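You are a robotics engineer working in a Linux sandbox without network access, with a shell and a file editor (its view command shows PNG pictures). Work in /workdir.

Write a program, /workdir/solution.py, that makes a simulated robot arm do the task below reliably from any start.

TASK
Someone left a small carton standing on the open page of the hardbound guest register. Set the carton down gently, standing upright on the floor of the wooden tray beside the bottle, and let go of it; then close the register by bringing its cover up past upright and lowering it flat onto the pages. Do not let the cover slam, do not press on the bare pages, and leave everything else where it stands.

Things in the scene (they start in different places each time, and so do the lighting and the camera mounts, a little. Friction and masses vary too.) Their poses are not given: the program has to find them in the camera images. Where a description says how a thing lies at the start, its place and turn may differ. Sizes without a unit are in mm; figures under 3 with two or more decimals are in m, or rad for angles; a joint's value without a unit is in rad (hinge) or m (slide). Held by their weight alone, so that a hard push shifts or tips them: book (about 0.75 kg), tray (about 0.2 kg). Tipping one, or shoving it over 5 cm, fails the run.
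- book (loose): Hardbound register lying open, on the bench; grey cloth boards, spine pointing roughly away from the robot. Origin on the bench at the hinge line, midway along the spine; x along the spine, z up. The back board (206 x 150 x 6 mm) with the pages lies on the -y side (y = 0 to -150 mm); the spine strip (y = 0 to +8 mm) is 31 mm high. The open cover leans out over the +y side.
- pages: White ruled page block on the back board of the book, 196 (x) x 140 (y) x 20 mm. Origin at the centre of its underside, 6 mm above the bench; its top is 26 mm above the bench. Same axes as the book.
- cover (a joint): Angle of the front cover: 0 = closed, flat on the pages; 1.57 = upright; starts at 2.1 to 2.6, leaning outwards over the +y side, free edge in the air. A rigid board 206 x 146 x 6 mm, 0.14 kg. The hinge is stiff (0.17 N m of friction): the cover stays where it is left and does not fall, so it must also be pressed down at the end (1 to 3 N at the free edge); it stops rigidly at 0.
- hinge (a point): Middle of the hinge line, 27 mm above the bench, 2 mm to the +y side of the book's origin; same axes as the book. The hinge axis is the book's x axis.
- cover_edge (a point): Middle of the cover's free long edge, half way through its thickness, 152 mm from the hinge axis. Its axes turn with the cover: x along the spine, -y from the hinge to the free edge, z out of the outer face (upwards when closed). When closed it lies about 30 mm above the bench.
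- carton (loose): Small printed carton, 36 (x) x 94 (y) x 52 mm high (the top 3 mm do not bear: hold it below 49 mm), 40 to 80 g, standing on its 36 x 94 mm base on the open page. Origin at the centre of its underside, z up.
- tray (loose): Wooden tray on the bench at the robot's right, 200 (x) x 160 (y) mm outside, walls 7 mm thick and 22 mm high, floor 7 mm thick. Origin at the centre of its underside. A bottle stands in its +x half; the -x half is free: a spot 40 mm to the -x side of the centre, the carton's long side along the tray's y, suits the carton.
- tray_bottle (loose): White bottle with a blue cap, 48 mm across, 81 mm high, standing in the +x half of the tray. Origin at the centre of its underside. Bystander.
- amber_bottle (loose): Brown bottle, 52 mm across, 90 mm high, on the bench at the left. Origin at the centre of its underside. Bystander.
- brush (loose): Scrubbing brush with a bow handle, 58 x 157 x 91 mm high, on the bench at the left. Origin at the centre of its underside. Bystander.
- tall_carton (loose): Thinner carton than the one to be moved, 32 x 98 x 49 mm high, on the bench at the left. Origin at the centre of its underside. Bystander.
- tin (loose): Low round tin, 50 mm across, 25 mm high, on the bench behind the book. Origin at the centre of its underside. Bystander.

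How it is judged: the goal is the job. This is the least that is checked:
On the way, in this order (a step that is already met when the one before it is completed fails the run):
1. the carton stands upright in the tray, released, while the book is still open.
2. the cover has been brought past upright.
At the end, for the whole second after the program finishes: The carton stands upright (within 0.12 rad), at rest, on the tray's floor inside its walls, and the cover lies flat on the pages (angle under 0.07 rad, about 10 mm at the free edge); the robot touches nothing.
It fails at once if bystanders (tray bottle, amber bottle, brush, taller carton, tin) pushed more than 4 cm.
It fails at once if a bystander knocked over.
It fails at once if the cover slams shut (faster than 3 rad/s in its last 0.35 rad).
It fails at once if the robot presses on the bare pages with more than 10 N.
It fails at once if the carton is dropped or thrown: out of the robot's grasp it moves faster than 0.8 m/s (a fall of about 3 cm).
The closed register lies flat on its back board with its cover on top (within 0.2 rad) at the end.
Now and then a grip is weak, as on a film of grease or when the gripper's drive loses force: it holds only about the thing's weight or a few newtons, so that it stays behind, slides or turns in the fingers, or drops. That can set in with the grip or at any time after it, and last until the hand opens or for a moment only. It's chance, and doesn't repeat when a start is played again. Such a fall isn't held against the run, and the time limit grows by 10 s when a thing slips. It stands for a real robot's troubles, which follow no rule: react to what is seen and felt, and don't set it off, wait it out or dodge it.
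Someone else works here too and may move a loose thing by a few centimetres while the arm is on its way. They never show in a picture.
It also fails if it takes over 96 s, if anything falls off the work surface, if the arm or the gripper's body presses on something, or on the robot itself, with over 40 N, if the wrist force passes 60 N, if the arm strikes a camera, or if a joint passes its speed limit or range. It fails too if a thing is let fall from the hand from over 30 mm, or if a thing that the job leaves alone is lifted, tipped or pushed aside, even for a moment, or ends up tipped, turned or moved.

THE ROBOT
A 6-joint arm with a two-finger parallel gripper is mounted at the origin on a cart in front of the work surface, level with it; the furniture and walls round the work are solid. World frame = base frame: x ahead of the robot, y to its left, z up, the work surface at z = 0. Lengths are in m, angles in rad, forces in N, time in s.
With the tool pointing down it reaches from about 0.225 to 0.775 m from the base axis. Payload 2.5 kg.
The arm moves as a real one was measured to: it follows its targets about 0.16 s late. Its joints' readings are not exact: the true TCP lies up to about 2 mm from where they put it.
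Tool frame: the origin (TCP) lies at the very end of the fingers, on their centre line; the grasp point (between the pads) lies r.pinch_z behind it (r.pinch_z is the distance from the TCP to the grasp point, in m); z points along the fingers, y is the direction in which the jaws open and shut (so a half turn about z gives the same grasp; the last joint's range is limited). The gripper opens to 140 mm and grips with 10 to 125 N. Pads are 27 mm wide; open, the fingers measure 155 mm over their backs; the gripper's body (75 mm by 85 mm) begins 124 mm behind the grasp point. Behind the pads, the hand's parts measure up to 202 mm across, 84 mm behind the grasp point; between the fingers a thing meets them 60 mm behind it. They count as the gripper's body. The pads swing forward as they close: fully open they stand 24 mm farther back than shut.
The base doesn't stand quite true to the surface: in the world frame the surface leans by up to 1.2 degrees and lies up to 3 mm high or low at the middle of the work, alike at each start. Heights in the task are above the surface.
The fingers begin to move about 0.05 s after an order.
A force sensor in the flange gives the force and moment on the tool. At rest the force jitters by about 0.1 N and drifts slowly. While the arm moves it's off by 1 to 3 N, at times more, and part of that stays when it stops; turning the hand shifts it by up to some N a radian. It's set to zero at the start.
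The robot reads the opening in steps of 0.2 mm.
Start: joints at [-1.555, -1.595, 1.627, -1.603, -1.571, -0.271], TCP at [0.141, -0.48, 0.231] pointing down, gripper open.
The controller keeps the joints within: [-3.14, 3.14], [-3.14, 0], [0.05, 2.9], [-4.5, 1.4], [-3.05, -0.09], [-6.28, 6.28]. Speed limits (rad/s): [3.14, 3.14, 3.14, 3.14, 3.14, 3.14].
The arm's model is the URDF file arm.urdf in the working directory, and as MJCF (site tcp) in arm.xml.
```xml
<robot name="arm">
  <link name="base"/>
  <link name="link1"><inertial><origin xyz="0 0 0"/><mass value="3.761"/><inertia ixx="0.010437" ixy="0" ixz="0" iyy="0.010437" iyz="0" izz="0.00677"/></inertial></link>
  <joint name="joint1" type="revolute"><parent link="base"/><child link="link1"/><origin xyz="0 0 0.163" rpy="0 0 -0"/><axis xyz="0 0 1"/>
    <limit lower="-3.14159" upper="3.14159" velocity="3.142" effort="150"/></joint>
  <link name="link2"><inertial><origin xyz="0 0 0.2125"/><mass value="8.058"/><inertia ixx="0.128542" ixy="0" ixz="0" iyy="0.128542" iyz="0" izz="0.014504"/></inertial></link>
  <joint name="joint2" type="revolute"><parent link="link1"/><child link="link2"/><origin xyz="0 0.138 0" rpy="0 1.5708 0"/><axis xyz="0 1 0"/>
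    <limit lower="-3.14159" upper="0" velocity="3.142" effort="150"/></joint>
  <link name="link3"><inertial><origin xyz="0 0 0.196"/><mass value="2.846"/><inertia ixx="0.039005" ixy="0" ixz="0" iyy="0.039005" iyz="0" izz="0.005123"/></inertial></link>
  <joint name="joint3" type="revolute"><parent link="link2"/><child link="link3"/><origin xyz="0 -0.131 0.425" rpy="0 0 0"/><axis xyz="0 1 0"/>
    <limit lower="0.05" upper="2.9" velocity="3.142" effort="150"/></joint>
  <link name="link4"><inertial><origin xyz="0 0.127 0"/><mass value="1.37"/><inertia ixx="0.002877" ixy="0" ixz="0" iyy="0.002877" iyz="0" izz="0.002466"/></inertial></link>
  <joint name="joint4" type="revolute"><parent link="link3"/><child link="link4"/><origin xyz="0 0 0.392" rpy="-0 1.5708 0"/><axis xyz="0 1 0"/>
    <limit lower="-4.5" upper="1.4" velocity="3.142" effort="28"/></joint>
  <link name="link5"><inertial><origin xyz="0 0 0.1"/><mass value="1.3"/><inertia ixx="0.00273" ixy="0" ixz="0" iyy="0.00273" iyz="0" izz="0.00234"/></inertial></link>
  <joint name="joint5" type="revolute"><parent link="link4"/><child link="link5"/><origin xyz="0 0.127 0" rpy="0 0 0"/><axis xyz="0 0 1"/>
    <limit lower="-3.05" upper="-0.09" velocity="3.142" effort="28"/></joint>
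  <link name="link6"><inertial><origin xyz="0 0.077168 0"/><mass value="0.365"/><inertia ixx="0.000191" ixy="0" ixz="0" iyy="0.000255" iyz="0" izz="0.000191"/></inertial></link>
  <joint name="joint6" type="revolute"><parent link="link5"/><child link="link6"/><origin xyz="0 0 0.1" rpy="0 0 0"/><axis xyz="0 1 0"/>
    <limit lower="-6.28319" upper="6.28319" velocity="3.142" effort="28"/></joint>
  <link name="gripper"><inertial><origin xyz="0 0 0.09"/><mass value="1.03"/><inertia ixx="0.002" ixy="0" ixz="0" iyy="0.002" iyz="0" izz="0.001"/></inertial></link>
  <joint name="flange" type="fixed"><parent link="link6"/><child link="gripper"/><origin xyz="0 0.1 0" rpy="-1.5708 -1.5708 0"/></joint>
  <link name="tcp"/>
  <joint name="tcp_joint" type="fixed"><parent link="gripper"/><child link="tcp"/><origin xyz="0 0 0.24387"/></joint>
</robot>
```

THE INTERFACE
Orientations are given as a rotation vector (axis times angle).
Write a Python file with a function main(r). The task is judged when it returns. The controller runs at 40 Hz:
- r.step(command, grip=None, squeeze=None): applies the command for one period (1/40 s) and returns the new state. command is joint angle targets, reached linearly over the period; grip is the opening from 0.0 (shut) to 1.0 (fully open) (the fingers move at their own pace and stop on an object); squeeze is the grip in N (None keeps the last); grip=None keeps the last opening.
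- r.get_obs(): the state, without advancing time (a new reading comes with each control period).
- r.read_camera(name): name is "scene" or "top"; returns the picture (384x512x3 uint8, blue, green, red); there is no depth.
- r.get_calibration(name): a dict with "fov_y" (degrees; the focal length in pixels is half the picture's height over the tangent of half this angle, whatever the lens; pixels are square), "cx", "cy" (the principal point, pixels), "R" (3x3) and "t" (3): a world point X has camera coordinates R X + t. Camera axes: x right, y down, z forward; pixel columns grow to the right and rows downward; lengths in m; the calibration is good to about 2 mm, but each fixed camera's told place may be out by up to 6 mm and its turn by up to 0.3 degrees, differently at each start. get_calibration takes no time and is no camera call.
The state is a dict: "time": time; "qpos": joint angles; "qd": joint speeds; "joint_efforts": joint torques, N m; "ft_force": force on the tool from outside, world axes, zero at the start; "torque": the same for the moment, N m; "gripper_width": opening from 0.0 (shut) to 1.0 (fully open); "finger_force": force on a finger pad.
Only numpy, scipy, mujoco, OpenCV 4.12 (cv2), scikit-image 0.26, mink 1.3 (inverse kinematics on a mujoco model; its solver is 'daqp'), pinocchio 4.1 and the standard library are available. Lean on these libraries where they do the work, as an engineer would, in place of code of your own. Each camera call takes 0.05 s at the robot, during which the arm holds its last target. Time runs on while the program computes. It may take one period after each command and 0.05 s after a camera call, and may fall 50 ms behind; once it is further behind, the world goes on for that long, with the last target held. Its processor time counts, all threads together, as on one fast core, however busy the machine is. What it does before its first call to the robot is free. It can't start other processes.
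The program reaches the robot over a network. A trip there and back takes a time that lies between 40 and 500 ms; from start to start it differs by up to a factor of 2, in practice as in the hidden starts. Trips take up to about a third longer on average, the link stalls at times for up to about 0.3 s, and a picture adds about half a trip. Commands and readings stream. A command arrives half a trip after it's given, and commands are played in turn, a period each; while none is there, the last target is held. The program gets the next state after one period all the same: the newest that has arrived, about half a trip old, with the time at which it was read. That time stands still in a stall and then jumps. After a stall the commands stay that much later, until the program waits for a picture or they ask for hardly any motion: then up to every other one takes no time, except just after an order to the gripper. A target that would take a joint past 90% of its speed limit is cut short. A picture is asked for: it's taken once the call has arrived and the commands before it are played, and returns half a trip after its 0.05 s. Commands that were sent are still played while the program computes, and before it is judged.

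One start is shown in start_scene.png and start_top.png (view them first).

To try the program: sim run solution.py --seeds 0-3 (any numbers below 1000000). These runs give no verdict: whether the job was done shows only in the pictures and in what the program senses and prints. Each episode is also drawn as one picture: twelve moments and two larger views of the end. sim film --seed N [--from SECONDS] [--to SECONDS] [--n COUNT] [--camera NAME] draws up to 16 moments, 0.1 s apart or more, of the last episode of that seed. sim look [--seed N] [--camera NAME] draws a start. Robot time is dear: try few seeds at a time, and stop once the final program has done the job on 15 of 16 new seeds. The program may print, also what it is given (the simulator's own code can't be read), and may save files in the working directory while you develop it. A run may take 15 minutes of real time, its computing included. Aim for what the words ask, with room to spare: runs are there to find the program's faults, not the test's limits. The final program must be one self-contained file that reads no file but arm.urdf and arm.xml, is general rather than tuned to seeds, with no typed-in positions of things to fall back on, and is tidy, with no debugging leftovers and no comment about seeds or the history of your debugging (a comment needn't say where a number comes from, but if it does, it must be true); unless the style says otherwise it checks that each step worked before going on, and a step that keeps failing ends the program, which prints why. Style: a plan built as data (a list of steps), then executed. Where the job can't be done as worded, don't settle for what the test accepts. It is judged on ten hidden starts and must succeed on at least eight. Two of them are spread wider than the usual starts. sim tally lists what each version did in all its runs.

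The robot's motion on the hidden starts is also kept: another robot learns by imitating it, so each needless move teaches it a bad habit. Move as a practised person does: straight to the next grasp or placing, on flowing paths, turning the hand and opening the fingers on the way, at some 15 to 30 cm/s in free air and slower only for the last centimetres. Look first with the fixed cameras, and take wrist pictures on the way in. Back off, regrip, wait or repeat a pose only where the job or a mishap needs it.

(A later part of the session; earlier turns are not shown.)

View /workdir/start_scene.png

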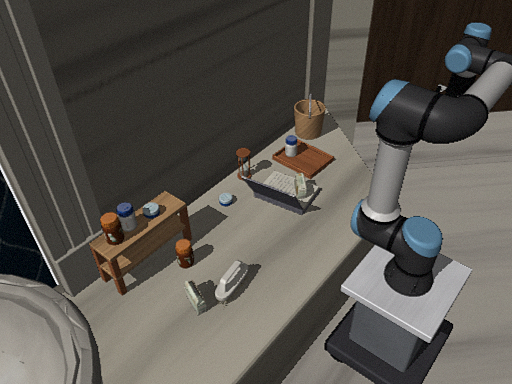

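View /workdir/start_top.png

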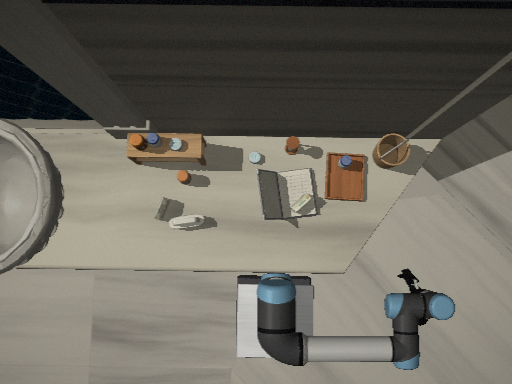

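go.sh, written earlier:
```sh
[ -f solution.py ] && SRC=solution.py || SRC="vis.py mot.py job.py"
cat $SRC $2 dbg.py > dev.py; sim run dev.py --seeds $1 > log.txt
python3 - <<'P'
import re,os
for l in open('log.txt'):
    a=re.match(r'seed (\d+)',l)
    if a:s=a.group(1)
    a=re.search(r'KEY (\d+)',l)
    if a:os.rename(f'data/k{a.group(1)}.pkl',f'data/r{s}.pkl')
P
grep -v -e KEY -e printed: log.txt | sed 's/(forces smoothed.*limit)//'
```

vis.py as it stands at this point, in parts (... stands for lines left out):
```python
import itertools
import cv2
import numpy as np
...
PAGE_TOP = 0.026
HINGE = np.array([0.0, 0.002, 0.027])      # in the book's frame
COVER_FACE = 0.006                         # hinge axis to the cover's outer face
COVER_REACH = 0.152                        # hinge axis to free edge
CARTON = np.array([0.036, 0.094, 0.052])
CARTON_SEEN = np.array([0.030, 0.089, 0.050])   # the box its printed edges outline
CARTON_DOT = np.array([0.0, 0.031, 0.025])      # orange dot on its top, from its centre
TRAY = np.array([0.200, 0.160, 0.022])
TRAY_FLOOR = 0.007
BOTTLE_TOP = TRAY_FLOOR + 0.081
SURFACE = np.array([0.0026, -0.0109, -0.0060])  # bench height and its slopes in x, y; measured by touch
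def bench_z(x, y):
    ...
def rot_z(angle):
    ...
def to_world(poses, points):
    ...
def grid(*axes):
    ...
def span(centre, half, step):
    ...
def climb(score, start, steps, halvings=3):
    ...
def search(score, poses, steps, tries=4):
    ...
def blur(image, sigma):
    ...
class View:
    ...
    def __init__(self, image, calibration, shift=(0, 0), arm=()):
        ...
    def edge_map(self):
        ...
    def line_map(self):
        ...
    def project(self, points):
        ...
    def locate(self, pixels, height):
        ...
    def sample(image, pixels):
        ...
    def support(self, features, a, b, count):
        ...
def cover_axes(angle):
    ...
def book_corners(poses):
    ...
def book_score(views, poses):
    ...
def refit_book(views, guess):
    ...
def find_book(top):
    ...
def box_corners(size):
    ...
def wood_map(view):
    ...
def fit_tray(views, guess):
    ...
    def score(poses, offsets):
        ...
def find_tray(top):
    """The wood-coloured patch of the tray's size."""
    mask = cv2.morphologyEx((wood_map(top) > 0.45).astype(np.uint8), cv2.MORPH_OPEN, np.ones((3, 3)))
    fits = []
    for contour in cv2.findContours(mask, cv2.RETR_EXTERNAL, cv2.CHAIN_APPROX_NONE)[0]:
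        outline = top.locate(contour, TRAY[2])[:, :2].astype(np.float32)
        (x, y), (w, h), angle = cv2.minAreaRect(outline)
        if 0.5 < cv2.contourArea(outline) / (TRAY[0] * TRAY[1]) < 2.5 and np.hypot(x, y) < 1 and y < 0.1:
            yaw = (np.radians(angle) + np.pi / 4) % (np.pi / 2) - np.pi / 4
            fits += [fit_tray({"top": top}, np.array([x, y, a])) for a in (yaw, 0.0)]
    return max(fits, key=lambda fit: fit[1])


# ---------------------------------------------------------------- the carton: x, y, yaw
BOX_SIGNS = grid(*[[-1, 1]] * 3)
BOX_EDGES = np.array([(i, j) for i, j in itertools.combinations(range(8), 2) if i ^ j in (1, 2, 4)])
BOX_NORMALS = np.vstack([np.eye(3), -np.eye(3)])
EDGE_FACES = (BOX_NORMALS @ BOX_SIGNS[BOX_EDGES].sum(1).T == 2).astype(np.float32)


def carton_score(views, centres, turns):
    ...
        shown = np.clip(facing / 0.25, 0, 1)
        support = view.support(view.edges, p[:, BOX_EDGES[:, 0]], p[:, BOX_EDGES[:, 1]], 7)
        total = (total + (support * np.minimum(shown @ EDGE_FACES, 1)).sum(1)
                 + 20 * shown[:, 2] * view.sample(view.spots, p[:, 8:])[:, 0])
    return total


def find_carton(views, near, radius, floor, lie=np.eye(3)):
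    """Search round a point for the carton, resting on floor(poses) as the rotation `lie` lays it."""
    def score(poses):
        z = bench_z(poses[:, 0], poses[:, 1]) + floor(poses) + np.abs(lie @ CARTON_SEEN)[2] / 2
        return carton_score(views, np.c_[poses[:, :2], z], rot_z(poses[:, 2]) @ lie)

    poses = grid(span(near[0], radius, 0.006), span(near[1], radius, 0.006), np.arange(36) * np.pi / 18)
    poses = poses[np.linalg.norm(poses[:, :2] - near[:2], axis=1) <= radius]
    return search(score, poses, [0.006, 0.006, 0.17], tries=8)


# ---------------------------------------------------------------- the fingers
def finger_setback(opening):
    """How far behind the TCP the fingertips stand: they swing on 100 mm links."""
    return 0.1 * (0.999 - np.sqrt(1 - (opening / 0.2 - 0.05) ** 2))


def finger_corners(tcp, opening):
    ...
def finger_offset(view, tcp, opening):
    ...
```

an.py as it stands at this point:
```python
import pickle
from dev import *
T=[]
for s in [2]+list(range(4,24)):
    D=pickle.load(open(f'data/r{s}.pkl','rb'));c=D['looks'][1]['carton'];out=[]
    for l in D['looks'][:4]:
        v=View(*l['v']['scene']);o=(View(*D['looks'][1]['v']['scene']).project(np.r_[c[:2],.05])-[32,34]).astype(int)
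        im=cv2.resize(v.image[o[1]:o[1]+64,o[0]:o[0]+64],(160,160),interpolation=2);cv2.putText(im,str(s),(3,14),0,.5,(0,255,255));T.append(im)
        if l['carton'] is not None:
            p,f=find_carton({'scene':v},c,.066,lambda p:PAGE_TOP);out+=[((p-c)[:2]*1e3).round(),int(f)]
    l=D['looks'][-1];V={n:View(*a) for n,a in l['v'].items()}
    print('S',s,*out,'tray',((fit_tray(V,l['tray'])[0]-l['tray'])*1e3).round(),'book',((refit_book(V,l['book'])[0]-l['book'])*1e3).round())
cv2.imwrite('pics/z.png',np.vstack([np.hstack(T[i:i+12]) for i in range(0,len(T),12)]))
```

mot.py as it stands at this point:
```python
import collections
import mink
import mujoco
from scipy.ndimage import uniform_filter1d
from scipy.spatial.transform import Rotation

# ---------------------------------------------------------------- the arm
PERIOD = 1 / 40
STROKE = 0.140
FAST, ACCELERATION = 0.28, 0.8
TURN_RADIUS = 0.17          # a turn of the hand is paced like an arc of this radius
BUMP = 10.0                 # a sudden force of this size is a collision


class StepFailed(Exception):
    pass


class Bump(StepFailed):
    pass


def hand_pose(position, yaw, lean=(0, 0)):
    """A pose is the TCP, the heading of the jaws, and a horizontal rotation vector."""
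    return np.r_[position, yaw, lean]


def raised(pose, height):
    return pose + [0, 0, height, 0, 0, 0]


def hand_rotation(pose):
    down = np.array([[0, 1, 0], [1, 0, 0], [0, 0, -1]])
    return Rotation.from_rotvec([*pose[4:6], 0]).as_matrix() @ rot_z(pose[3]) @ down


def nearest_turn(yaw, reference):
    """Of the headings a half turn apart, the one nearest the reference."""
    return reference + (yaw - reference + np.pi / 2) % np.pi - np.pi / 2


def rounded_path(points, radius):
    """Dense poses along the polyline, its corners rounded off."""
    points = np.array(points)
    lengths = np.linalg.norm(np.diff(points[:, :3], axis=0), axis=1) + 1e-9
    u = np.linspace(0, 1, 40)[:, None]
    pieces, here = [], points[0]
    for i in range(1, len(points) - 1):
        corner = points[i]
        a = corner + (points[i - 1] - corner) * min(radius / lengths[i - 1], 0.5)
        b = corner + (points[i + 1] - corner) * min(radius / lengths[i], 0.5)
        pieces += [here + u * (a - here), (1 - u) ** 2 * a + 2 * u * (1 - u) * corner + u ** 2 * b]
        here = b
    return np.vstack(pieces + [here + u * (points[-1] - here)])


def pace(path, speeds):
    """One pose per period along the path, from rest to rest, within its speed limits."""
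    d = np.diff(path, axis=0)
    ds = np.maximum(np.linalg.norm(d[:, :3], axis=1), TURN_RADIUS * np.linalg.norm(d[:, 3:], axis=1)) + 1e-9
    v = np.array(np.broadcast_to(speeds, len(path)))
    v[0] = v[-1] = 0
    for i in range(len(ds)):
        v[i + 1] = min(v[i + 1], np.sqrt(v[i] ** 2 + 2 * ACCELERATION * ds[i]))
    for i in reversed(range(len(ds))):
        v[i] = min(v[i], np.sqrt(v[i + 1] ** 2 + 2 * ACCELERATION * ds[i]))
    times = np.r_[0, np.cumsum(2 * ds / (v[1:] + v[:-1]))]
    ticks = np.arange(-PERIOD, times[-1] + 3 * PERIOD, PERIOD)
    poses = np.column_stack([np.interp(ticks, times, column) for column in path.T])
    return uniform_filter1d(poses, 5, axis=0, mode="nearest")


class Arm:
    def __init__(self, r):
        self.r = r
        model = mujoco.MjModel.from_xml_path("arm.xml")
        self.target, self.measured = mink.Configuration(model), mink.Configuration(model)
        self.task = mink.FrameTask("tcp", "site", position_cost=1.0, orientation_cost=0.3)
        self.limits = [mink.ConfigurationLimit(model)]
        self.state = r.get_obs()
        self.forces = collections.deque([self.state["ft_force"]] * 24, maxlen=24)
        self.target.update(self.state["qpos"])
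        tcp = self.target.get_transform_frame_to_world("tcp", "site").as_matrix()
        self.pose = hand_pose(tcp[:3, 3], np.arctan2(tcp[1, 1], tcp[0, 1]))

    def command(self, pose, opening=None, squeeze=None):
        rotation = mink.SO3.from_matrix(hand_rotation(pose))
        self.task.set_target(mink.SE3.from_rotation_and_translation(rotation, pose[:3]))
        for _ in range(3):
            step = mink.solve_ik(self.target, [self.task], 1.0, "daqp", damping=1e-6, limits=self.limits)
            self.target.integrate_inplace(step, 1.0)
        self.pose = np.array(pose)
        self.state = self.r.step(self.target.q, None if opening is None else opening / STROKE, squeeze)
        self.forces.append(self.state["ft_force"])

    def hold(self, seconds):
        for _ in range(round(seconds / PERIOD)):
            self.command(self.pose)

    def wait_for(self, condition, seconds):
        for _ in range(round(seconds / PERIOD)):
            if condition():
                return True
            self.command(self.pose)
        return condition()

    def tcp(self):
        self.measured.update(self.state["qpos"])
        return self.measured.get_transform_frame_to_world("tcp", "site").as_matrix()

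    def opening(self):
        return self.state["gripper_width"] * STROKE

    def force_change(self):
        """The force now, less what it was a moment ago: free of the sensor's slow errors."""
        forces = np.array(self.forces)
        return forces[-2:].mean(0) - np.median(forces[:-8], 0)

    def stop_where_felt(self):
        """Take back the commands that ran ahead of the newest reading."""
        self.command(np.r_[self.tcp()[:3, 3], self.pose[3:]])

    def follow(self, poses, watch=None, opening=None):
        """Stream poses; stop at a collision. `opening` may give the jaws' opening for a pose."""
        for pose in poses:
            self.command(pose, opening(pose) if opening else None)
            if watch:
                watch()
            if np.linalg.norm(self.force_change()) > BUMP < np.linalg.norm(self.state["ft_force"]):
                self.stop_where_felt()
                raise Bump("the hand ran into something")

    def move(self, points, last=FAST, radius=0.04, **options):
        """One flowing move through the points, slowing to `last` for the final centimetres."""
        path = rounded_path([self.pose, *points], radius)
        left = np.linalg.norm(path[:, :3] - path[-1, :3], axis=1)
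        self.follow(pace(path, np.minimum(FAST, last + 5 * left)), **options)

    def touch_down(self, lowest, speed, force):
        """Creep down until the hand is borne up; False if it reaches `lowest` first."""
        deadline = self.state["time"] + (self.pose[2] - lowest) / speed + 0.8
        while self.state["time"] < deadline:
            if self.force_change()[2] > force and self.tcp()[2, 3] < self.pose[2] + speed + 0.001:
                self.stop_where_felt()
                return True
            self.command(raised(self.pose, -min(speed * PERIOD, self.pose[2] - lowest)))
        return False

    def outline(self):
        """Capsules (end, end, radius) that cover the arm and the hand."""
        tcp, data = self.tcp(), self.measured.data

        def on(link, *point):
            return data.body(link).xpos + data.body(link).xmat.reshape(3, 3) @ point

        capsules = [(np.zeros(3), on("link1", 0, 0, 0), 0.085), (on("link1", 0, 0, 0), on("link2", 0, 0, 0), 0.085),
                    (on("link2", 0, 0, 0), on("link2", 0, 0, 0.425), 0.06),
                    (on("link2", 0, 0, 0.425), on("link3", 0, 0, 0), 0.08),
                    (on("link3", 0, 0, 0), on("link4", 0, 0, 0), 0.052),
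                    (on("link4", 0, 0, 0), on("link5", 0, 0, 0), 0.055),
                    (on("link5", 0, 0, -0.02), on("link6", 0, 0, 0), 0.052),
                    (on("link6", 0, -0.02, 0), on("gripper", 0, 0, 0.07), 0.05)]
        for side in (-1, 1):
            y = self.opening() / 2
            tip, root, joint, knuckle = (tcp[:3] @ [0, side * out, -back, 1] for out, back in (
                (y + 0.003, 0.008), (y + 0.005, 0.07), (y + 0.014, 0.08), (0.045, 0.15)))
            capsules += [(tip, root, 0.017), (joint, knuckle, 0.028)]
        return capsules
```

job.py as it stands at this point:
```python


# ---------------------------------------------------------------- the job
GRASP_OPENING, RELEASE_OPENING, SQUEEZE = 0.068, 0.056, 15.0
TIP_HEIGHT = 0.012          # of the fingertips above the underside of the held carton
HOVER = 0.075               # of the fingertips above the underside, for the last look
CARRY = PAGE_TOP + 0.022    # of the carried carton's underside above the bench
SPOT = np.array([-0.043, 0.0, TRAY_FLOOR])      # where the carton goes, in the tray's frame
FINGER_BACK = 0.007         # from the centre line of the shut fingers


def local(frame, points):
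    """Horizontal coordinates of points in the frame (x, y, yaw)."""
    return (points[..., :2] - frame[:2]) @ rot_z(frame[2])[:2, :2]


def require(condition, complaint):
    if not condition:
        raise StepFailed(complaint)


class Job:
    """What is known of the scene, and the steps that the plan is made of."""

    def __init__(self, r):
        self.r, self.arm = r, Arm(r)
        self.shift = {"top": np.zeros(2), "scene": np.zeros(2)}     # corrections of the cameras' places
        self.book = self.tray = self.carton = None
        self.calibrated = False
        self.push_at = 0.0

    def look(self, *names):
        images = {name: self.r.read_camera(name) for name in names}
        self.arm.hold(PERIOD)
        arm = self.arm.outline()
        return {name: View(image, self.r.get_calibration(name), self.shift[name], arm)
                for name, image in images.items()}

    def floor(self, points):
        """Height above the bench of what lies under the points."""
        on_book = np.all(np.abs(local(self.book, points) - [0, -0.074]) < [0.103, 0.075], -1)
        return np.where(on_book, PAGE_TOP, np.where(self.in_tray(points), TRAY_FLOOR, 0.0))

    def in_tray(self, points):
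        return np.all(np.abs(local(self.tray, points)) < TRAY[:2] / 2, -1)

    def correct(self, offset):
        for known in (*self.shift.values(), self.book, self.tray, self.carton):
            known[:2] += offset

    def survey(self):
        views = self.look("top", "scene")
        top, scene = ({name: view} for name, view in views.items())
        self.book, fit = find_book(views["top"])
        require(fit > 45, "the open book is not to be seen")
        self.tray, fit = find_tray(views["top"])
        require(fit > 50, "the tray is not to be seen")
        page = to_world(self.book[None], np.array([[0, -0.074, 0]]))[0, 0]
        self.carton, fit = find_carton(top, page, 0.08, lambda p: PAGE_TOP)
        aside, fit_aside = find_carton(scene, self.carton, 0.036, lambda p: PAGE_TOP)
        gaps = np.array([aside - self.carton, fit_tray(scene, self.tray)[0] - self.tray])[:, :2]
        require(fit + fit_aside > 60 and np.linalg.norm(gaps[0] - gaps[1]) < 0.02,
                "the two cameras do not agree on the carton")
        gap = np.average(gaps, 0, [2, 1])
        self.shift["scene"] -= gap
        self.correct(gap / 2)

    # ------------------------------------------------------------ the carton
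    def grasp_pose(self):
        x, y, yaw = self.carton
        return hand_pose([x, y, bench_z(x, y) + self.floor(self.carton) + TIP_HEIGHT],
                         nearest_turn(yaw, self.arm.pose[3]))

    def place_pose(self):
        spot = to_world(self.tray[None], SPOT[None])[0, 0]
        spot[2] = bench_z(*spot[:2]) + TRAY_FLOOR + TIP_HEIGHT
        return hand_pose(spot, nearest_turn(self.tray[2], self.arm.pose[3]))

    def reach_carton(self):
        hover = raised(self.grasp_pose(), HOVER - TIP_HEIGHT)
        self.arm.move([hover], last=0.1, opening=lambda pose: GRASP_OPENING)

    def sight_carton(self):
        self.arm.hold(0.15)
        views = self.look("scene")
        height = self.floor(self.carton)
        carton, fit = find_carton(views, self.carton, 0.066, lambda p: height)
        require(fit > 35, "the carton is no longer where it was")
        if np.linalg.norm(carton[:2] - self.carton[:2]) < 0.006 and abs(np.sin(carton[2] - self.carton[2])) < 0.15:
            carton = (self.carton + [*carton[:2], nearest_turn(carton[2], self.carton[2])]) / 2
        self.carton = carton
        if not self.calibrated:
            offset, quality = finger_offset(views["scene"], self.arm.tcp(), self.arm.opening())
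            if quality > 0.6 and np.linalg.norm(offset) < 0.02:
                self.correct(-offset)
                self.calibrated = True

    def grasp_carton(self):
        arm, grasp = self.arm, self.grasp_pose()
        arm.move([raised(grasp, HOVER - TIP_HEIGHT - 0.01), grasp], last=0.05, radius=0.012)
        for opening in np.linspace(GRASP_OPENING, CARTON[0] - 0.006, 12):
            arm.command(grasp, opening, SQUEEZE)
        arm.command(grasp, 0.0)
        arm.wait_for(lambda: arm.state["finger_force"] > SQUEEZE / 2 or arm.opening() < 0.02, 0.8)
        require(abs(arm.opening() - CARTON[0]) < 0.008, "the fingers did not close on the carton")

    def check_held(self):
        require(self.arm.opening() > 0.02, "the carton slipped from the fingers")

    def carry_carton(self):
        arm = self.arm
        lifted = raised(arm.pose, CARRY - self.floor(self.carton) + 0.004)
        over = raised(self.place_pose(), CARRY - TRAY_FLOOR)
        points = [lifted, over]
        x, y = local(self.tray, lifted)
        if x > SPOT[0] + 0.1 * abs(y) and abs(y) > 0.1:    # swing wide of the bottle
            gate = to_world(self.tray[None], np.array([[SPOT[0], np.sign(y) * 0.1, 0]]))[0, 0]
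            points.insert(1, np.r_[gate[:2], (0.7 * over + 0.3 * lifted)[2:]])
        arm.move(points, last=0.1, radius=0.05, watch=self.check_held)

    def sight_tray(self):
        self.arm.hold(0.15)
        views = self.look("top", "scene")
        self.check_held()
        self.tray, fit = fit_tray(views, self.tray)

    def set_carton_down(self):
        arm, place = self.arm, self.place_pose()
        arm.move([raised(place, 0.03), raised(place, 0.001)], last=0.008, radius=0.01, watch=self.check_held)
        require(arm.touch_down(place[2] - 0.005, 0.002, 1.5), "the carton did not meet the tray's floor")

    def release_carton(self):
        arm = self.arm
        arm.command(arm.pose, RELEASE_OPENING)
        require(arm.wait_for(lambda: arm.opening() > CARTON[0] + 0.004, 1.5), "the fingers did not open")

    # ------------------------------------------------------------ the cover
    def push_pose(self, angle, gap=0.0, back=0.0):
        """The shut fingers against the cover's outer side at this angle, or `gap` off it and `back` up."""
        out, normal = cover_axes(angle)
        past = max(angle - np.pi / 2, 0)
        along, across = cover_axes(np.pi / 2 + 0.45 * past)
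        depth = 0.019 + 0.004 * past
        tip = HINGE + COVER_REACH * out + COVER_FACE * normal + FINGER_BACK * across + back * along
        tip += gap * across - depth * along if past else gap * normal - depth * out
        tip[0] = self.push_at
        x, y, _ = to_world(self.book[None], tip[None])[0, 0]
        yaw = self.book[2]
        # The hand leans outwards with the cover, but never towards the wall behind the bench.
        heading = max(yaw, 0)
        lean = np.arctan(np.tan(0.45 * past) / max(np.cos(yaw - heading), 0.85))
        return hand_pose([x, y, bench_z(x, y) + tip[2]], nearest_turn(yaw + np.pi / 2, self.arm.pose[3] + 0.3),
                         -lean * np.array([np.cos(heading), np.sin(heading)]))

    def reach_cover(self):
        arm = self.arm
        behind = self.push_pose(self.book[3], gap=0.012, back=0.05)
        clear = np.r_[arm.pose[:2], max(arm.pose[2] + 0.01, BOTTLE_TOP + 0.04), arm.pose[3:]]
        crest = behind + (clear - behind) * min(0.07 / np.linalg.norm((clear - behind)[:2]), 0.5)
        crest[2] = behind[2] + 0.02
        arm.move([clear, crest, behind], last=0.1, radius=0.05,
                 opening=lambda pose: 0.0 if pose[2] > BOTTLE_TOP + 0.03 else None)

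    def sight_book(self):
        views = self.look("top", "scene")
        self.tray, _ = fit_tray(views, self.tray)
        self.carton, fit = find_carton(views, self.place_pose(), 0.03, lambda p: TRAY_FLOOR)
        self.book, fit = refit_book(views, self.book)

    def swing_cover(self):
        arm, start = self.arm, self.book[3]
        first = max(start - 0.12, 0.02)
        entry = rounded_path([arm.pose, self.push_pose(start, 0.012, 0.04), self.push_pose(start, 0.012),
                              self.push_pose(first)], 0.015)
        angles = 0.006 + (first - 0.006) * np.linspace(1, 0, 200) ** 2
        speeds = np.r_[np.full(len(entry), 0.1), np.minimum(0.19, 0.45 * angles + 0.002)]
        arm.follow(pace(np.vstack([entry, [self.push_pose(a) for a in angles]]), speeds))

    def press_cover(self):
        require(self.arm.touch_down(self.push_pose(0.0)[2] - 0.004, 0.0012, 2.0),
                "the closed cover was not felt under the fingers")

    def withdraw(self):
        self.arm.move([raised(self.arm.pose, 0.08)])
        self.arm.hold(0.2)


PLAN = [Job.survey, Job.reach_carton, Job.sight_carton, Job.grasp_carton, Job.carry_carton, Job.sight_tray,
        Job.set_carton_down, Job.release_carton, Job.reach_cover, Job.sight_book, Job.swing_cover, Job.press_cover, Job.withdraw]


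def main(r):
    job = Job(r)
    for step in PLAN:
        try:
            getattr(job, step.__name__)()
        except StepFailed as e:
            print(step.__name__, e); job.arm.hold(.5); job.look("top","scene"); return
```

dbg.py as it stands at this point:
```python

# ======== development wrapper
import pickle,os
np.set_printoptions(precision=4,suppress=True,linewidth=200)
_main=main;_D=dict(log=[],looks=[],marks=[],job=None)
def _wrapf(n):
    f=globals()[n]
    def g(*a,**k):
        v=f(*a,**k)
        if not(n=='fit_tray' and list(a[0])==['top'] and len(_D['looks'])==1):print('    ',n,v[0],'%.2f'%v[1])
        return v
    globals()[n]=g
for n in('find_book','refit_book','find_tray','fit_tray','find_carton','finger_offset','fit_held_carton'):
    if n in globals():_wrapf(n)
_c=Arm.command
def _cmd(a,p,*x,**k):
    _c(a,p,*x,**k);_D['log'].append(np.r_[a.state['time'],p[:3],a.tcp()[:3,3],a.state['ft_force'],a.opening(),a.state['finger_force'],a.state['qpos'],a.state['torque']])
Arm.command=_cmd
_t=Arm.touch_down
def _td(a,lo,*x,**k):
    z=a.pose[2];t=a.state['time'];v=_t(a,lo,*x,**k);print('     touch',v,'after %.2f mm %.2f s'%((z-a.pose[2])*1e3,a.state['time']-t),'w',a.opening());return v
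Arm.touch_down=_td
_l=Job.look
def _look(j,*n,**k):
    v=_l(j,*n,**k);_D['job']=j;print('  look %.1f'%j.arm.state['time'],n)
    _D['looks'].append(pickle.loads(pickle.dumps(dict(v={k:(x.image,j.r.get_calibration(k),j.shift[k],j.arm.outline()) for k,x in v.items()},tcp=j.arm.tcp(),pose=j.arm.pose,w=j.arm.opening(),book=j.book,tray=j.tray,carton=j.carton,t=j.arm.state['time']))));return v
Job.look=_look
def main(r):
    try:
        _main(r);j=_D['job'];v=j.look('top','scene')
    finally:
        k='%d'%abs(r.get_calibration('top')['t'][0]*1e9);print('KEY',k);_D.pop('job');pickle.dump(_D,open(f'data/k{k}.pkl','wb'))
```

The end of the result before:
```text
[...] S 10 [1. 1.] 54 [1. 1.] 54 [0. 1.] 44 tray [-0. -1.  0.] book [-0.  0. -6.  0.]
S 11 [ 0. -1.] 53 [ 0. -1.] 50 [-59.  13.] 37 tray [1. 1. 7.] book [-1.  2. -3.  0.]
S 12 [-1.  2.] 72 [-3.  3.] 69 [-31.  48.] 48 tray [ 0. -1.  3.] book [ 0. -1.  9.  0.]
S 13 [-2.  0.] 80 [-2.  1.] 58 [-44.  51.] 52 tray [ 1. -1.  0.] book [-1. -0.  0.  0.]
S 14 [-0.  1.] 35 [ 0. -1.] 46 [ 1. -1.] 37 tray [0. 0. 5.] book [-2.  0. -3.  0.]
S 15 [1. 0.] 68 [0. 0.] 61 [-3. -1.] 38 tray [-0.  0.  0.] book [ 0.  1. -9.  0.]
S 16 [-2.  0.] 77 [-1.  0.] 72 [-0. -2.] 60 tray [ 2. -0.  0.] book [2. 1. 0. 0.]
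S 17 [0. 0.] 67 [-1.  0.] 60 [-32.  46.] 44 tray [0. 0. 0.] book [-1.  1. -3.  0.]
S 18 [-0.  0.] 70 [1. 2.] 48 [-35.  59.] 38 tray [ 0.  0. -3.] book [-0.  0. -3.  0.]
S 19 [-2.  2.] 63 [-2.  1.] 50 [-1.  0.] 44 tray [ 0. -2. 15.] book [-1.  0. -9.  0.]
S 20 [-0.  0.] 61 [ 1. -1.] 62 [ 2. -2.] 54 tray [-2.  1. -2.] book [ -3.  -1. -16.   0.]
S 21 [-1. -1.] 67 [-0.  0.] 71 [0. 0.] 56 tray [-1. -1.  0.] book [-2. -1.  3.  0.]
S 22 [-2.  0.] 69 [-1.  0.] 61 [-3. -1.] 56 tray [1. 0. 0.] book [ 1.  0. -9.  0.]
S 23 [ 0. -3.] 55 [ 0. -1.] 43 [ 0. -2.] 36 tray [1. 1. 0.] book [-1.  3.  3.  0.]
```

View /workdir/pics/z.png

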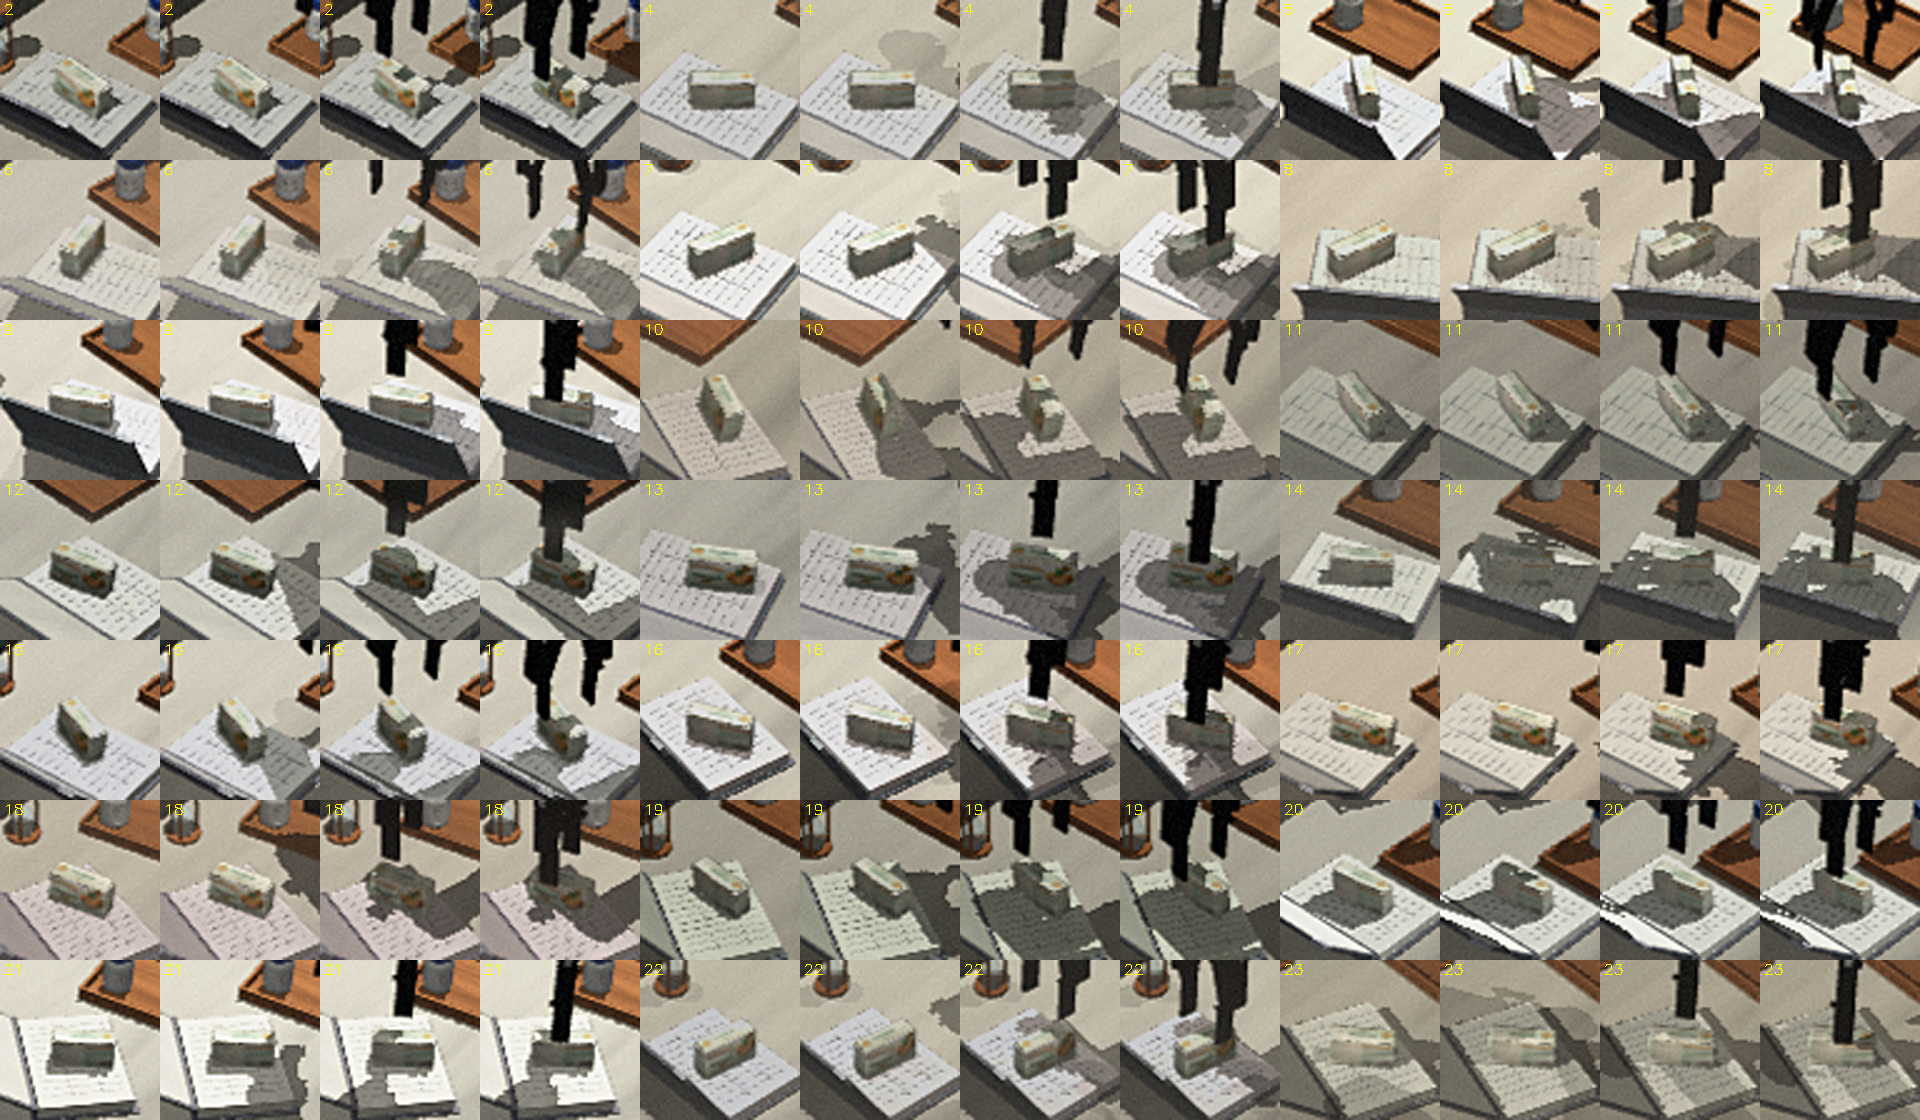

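```bash
cd /workdir; python3 - <<'E'
s=open('vis.py').read()
a=s.index('def find_carton');b=s.index('# ---------------------------------------------------------------- the fingers')
s=s[:a]+'''def resting(poses, floor, lie):
    """Centres and rotations of the carton at these poses, laid on the floor by the rotation `lie`."""
    z = bench_z(poses[:, 0], poses[:, 1]) + floor + np.abs(lie @ CARTON_SEEN)[2] / 2
    return np.c_[poses[:, :2], z], rot_z(poses[:, 2]) @ lie


def poses_round(near, radius, step, yaws):
    poses = grid(span(near[0], radius, step), span(near[1], radius, step), yaws)
    return poses[np.linalg.norm(poses[:, :2] - near[:2], axis=1) <= radius]


def find_carton(views, near, radius, floor, lie=UPRIGHT):
    """Search round a point for the carton; floor(poses) gives the height it would rest at."""
    poses = poses_round(near, radius, 0.006, np.arange(36) * np.pi / 18)
    return search(lambda p: carton_score(views, *resting(p, floor(p), lie)), poses, [0.006, 0.006, 0.17], tries=8)


def track_carton(before, now, pose, floor):
    """Find the upright carton again by the colours of its print, which shadows leave alone."""
    def colours(view, poses, points):
        centres, turns = resting(poses, floor, UPRIGHT)
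        values = view.sample(cv2.merge([view.yellow, view.red]),
                             view.project(points @ turns.transpose(0, 2, 1) + centres[:, None]))
        values = (values - values.mean(1, keepdims=True)).reshape(len(poses), -1)
        return values / (np.linalg.norm(values, axis=1, keepdims=True) + 1e-6)

    centre, turn = resting(pose[None], floor, UPRIGHT)
    sight = (before.eye - centre[0]) @ turn[0]
    points = np.vstack([grid(*[[n * size / 2] if n else span(0, size / 2 - 0.006, 0.005)
                               for n, size in zip(normal, CARTON_SEEN)])
                        for normal in BOX_NORMALS if normal @ sight > 0.25 * np.linalg.norm(sight)])
    pattern = colours(before, pose[None], points)[0]

    def score(poses):
        return 60 * colours(now, poses, points) @ pattern + carton_score({"scene": now}, *resting(poses, floor, UPRIGHT))

    track_carton.score = score
    return search(score, poses_round(pose, 0.066, 0.004, span(pose[2], 0.6, 0.15)), [0.004, 0.004, 0.15])


'''+s[b:]
s=s.replace("BOX_SIGNS = ","UPRIGHT = np.eye(3)\nBOX_SIGNS = ",1)
open('vis.py','w').write(s)
E
cat vis.py mot.py job.py > lib.py; cat > an.py <<'E'
import pickle,time
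from lib import *
T=[];DD=[]
for s in [2]+list(range(4,24)):
    D=pickle.load(open(f'data/r{s}.pkl','rb'));L=D['looks'];c=L[1]['carton'];out=[]
    a=L[0]['v']['scene'];b=View(a[0],a[1],L[1]['v']['scene'][2]);c,_=find_carton({'scene':b},c,.012,lambda p:PAGE_TOP)
    for l in L[1:4]:
        v=View(*l['v']['scene']);t=time.time();p,f=track_carton(b,v,c,PAGE_TOP);t=time.time()-t
        P=poses_round(c,.066,.003,span(c[2],.6,.1));P=P[np.linalg.norm(P[:,:2]-c[:2],axis=1)>.013]
        o,q=finger_offset(v,l['tcp'],l['w'])
        out+=['| %3d %3d  %3d/%3d f %5.1f %5.1f %.2f'%(*(p-c)[:2]*1e3,f,track_carton.score(P).max(),*o*1e3,q)]
    print('%2d'%s,*out)
    A,B=View(*L[0]['v']['top']),View(*L[-1]['v']['top'])
    DD.append(np.clip(128+(B.light-A.light)*200*B.clear,0,255)[120:275,110:400].astype(np.uint8))
print(t)
cv2.imwrite('pics/z.png',np.vstack([np.hstack(DD[i:i+5]) for i in range(0,20,5)]))
# fixed furniture
d=pickle.load(open('data/s10.pkl','rb'));V={n:View(d[n],d[n+'_cal']) for n in('top','scene')}
k=2000/1817/2.5
for h in(.1,.12,.14):print(h,V['top'].locate([215+(1071-908)*k,115+(746-681)*k],h),V['scene'].locate([190+(1052-908)*k,100+(800-681)*k],h))
print('wall',V['top'].locate([280,115+(731-681)*k],0),'shelf',[V['top'].locate([100+(1050-900)/1.5,115+(585-510)/1.5],h) for h in(.1,.15,.2)])
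E
OMP_NUM_THREADS=1 python3 an.py
```

View /workdir/pics/z.png

```text
 2 |   0   0  120/ 68 f   0.0   6.1 0.88 |   0   0  116/ 66 f   1.6   5.1 0.86 |  -1   0   92/ 57 f   3.9   5.2 0.84
 4 |   0   0  130/ 72 f  -6.1  -3.4 0.87 |   0   0  118/ 70 f  -6.6  -4.0 0.95 |   0   0  103/ 65 f  -7.9   1.8 0.85
 5 |   0   0  105/ 68 f   7.5  -8.3 0.79 |   0   0  106/ 75 f   2.9   0.5 0.80 |   0   0   97/ 68 f   3.7   1.1 0.75
 6 |   0   0  121/ 72 f   6.7  -6.9 0.84 |   0   0  116/ 69 f   8.8  -4.4 0.78 |   0   0  102/ 56 f   8.7  -2.5 0.80
 7 |   0   0  129/ 66 f  -1.8  -3.3 0.77 |   0   0  119/ 71 f   0.2  -1.5 0.85 |   0   0   86/ 48 f  -0.2   1.5 0.79
 8 |   0   0  129/ 73 f   2.5 -10.0 0.87 |   0   2  104/ 62 f   3.5  -6.6 0.86 |   0   2   81/ 53 f   3.3  -5.1 0.84
 9 |   0   0  123/ 74 f   2.9   2.2 0.86 |   0   0  120/ 71 f   5.2   0.4 0.85 |   2   0  100/ 68 f   5.0   3.9 0.85
10 |   0   0  114/ 68 f  -0.8   1.3 0.85 |   0   0  113/ 64 f   0.6   0.6 0.86 |   0   0  104/ 57 f   0.5   2.4 0.85
11 |   0   0  113/ 61 f  -6.7  -2.5 0.86 |   0   0  109/ 60 f  -6.4  -4.2 0.87 |   0   0   79/ 45 f  -6.2  -0.5 0.86
12 |   0   0  131/ 85 f   2.5  -5.6 0.87 |   0   0  128/ 80 f   4.7  -5.1 0.84 |   0   0  105/ 70 f   3.8  -2.2 0.82
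13 |  -1   0  140/ 92 f   0.9  -2.7 0.84 |  -1   0  116/ 76 f   2.1  -1.4 0.94 |   0   0  104/ 72 f   3.3   1.2 0.86
14 |   0   0   92/ 53 f  -2.7   5.8 0.87 |   0  -1  103/ 60 f  -1.8   4.0 0.82 |   0  -1   87/ 57 f  -2.1   7.5 0.89
15 |   0   0  128/ 75 f  -4.5   0.1 0.81 |   0   0  120/ 76 f  -4.4  -0.1 0.86 |  -2   1   94/ 63 f  -4.0   2.1 0.82
16 |   0   0  136/ 75 f  -1.4   0.6 0.87 |   0   0  125/ 63 f  -0.5  -2.1 0.85 |   0   0  108/ 55 f   0.0   0.0 0.83
17 |   0   0  127/ 89 f   1.4   1.2 0.92 |   0   0  120/ 82 f   2.0   1.7 0.91 |   0   0  101/ 77 f   2.6   4.1 0.89
18 |   0   0  130/ 77 f  -2.6   3.6 0.89 |   0   0  107/ 66 f  -1.7   2.1 0.82 |   0   0   85/ 56 f   0.4   3.8 0.83
19 |   0   0  120/ 65 f   2.0   1.8 0.87 |   0   0  107/ 51 f   2.6   2.3 0.86 |   0   0   93/ 54 f   3.1   4.6 0.84
20 |   0   0  120/ 65 f  -2.4 -14.4 0.81 |   0   0  121/ 71 f  -0.8 -12.3 0.88 |   0   0  107/ 64 f  -0.2 -11.8 0.80
21 |   0   0  125/ 72 f   3.8  -0.6 0.85 |   0   0  126/ 77 f   5.5  -2.6 0.85 |   0   0  108/ 68 f   4.2   2.0 0.86
22 |   0   0  127/ 69 f  -4.6   1.7 0.83 |   0   0  119/ 70 f  -4.3  -0.3 0.86 |   0   0  112/ 75 f  -3.9   1.9 0.81
23 |   0   0  114/ 70 f  -3.5   0.5 0.92 |   0   0  102/ 60 f  -2.1  -0.1 0.93 |   0  -1   85/ 53 f  -1.4   0.4 0.90
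0.3256971836090088
0.1 [[ 0.73807169 -0.05779364  0.09490178]] [[ 0.75010358 -0.07820893  0.09489312]]
0.12 [[ 0.73369376 -0.05628385  0.11494044]] [[ 0.73113845 -0.05736501  0.11497478]]
0.14 [[ 0.72931583 -0.05477407  0.1349791 ]] [[ 0.71217332 -0.03652109  0.13505644]]
wall [[ 0.79059499 -0.03653672 -0.00579827]] shelf [array([[0.65719211, 0.30777731, 0.09358994]]), array([[0.64825912, 0.30245838, 0.14371923]]), array([[0.63932614, 0.29713946, 0.19384851]])]
```

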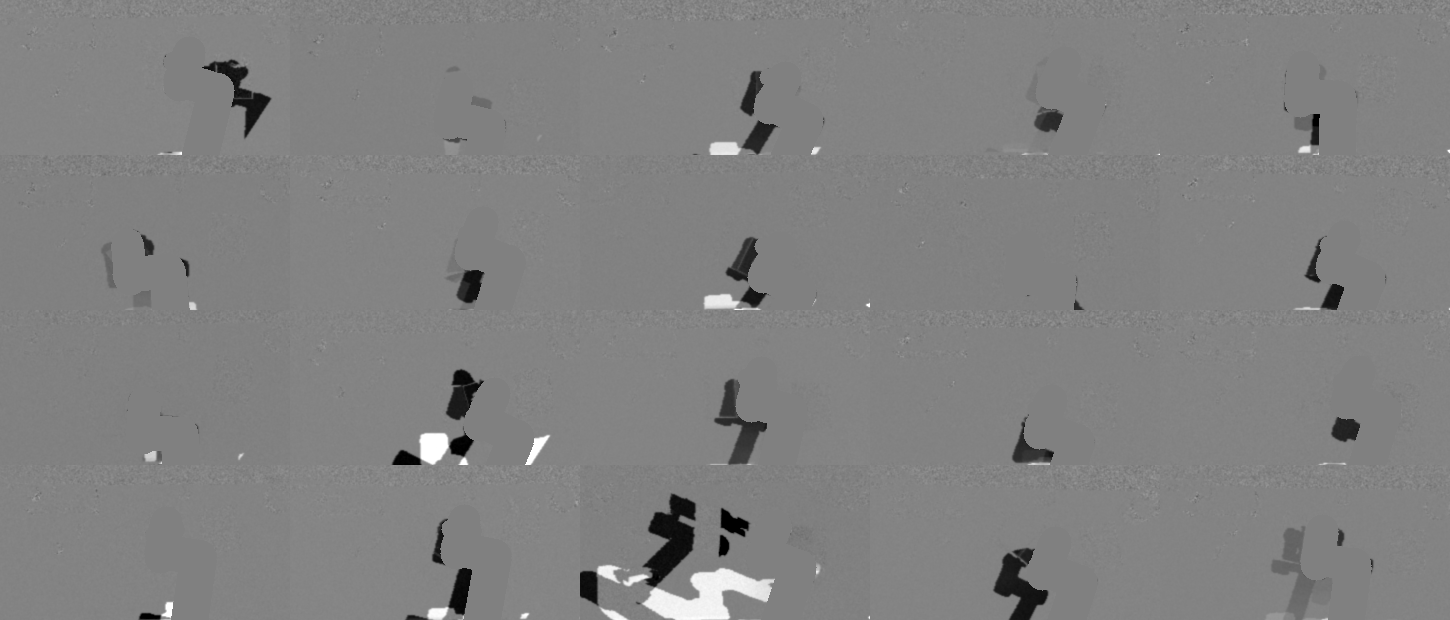

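```bash
cd /workdir; python3 - <<'E'
s=open('vis.py').read()
s=s.replace("    track_carton.score = score\n","")
s=s.replace('''    return search(score, poses_round(pose, 0.066, 0.004, span(pose[2], 0.6, 0.15)), [0.004, 0.004, 0.15])
''','''    if colours(now, pose[None], points)[0] @ pattern > 0.85:
        return climb(score, pose, [0.002, 0.002, 0.05])
    return search(score, poses_round(pose, 0.066, 0.005, span(pose[2], 0.6, 0.15)), [0.005, 0.005, 0.15])


def fit_held_carton(views, tcp, yaw, middle):
    """How far the held carton has slid down, and turned about the jaws, from `middle` above the TCP."""
    def score(slips):
        centres = tcp + np.outer(middle - slips[:, 0], [0, 0, 1])
        turns = rot_z(yaw) @ Rotation.from_euler("x", slips[:, 1:2]).as_matrix() @ rot_z(slips[:, 2])
        return carton_score(views, centres, turns)

    slip, fit = search(score, grid(np.arange(-0.003, 0.031, 0.003), span(0, 0.8, 0.1), [0, np.pi]), [0.003, 0.1, 0])
    return slip[:2], fit - score(grid(span(0, 0.004, 0.002), span(0, 0.06, 0.03), [0, np.pi])).max()
''')
s=s.replace("    return max(fits, key=lambda fit: fit[1])","    return max(fits, key=lambda fit: fit[1], default=(None, 0))")
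open('vis.py','w').write(s)

m=open('mot.py').read()
m=m.replace('''        self.command(np.r_[self.tcp()[:3, 3], self.pose[3:]])
''','''        felt = np.r_[self.tcp()[:3, 3], self.pose[3:]]
        periods = 1 + int(np.linalg.norm(felt - self.pose) / (FAST * PERIOD))
        for pose in np.linspace(self.pose, felt, periods + 1)[1:]:
            self.command(pose)
''')
open('mot.py','w').write(m)

j=open('job.py').read()
j=j.replace("TIP_HEIGHT = 0.012","TIP_HEIGHT = 0.018").replace("HOVER = 0.075","HOVER = 0.110").replace("CARRY = PAGE_TOP + 0.022   ","CARRY = 0.052              ")
j=j.replace('''        self.correct(gap / 2)
''','''        self.correct(gap / 2)
        self.reference = views["scene"], aside
''').replace("self.book = self.tray = self.carton = None","self.book = self.tray = self.carton = self.reference = None")
a=j.index("        height = self.floor(self.carton)\n");b=j.index("        if not self.calibrated")
j=j[:a]+'''        before, was = self.reference
        now, fit = track_carton(before, View(views["scene"].image, self.r.get_calibration("scene"), arm=self.arm.outline()), was, self.floor(self.carton))
        require(fit > 78, "the carton is no longer where it was")
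        self.carton = self.carton + now - was
'''+j[b:]
j=j.replace("[raised(grasp, HOVER - TIP_HEIGHT - 0.01), grasp], last=0.05, radius=0.012","[raised(grasp, 0.06), grasp], last=0.05, radius=0.02")
j=j.replace("lifted = raised(arm.pose, CARRY - self.floor(self.carton) + 0.004)","lifted = raised(arm.pose, 0.052)")
j=j.replace('''        self.tray, fit = fit_tray(views, self.tray)
''','''        self.tray, fit = fit_tray(views, self.tray)
        fit_tray({"scene":views["scene"]}, self.tray)
        fit_held_carton({"scene":views["scene"]}, self.arm.tcp()[:3,3], self.arm.pose[3], .025-TIP_HEIGHT)
''')
open('job.py','w').write(j)
d=open('dbg.py').read()
d=d.replace("'fit_held_carton'","'fit_held_carton','track_carton'")
open('dbg.py','w').write(d)
E
bash go.sh 2,4-18 | grep -E '^seed.*(ran|stop)|peaks|touch|held|track|_carton [a-z]|_cover |rror'
```

```text
seed 2: ran (21.92 s, 0.39 s of it while the program computed)
  peaks : {'wrist_N': 8.0, 'joint_speed': 0.38}
         track_carton [ 0.5519 -0.0406  4.613 ] 115.23
         fit_held_carton [ 0.0051 -0.1063] 0.48
         touch True after -0.07 mm 0.48 s w 0.035154000000000005
         touch True after 0.93 mm 1.39 s w 0.0
seed 4: ran (21.68 s, 0.39 s of it while the program computed)
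  peaks : {'wrist_N': 7.59, 'joint_speed': 0.45}
         track_carton [0.4675 0.0212 2.3324] 116.08
         fit_held_carton [ 0.0099 -0.2625] 2.23
         touch True after 0.46 mm 0.62 s w 0.036288
         touch True after 0.89 mm 1.30 s w 0.0
seed 5: ran (20.77 s, 0.42 s of it while the program computed)
  peaks : {'wrist_N': 7.28, 'joint_speed': 0.29}
         track_carton [ 0.4859 -0.1147  0.8153] 105.99
         fit_held_carton [ 0.0009 -0.025 ] 0.35
         touch True after 0.45 mm 0.67 s w 0.036666000000000004
         touch True after 0.90 mm 1.26 s w 0.0
seed 6: ran (21.19 s, 0.54 s of it while the program computed)
  peaks : {'wrist_N': 8.9, 'joint_speed': 0.52}
         track_carton [ 0.5341 -0.0853  6.4593] 117.34
         fit_held_carton [ 0.0021 -0.05  ] 0.10
         touch True after 0.76 mm 0.79 s w 0.035910000000000004
         touch True after 0.91 mm 1.26 s w 0.0
seed 7: ran (22.57 s, 0.43 s of it while the program computed)
  peaks : {'wrist_N': 9.97, 'joint_speed': 0.32}
         track_carton [0.5039 0.097  2.7541] 122.20
         fit_held_carton [0.0008 0.1   ] 1.48
         touch True after 0.65 mm 0.75 s w 0.035343
         touch True after 0.94 mm 1.32 s w 0.0
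seed 8: ran (22.5 s, 0.37 s of it while the program computed)
  peaks : {'wrist_N': 10.06, 'joint_speed': 0.41}
         track_carton [0.4578 0.155  2.8527] 101.52
         fit_held_carton [-0.0017  0.1313] 0.78
         touch True after 0.64 mm 0.76 s w 0.036666000000000004
         touch True after 0.89 mm 1.23 s w 0.0
seed 9: ran (19.92 s, 0.54 s of it while the program computed)
  peaks : {'wrist_N': 31.06, 'joint_speed': 0.53}
         track_carton [ 0.5052 -0.0462  1.9685] 120.33
         fit_held_carton [0.0094 0.0875] 6.89
         touch True after -2.57 mm 0.17 s w 0.034965
         touch True after 0.91 mm 1.24 s w 0.0
seed 10: ran (21.65 s, 0.28 s of it while the program computed)
  peaks : {'wrist_N': 9.97, 'joint_speed': 0.31}
         track_carton [ 0.4224 -0.1058  4.125 ] 112.62
         fit_held_carton [ 0.0009 -0.025 ] 0.14
         touch True after 0.36 mm 0.64 s w 0.035343
         touch True after 0.88 mm 1.28 s w 0.0
seed 11: ran (21.58 s, 0.53 s of it while the program computed)
  peaks : {'wrist_N': 7.6, 'joint_speed': 0.25}
         track_carton [0.4498 0.0609 1.1836] 108.97
         fit_held_carton [0.0023 0.    ] 0.19
         touch True after 0.20 mm 0.50 s w 0.035532
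         touch True after 0.91 mm 1.23 s w 0.0
seed 12: ran (23.28 s, 0.63 s of it while the program computed)
  peaks : {'wrist_N': 10.44, 'joint_speed': 0.49}
         track_carton [ 0.4714 -0.0494  4.8996] 121.83
         fit_held_carton [0.0017 0.0125] 0.20
         touch True after 0.34 mm 0.67 s w 0.035532
         touch True after 0.89 mm 1.35 s w 0.0
seed 13: ran (24.72 s, 0.52 s of it while the program computed)
  peaks : {'wrist_N': 10.56, 'joint_speed': 0.45}
         track_carton [0.416  0.1021 5.2741] 114.80
         fit_held_carton [0.0015 0.0188] 0.12
         touch True after 0.67 mm 0.88 s w 0.035721
         touch True after 0.92 mm 1.38 s w 0.0
seed 14: ran (22.52 s, 0.46 s of it while the program computed)
  peaks : {'wrist_N': 9.58, 'joint_speed': 0.58}
         track_carton [ 0.4711 -0.0936  2.1341] 102.47
         fit_held_carton [0.0011 0.1   ] 0.27
         touch True after 0.47 mm 0.73 s w 0.035721
         touch True after 0.90 mm 1.36 s w 0.0
seed 15: ran (22.98 s, 0.59 s of it while the program computed)
  peaks : {'wrist_N': 8.15, 'joint_speed': 0.25}
         track_carton [ 0.5222 -0.018   4.3421] 120.59
         fit_held_carton [ 0.0045 -0.05  ] 0.18
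         touch True after 0.16 mm 0.64 s w 0.035154000000000005
         touch True after 0.91 mm 1.35 s w 0.0
seed 16: ran (20.13 s, 0.45 s of it while the program computed)
  peaks : {'wrist_N': 10.57, 'joint_speed': 0.61}
         track_carton [ 0.4234 -0.0072  1.9749] 129.42
         fit_held_carton [0.0036 0.1313] 1.56
         touch True after 0.38 mm 0.68 s w 0.035154000000000005
         touch True after 0.90 mm 1.18 s w 0.0
seed 17: ran (20.47 s, 0.35 s of it while the program computed)
  peaks : {'wrist_N': 9.51, 'joint_speed': 0.61}
         track_carton [ 0.5327 -0.0797  4.9808] 119.99
         fit_held_carton [ 0.0024 -0.0688] 0.36
         touch True after 0.41 mm 0.59 s w 0.035154000000000005
         touch True after 0.92 mm 1.25 s w 0.0
seed 18: stopped at 9.42 s: the force at the wrist passed 60 N (9.42 s, 0.28 s of it while the program computed)
  peaks : {'wrist_N': 60.9, 'joint_speed': 0.67}
         track_carton [0.5419 0.0315 4.9272] 98.57
         fit_held_carton [ 0.0214 -0.1375] 25.80
```

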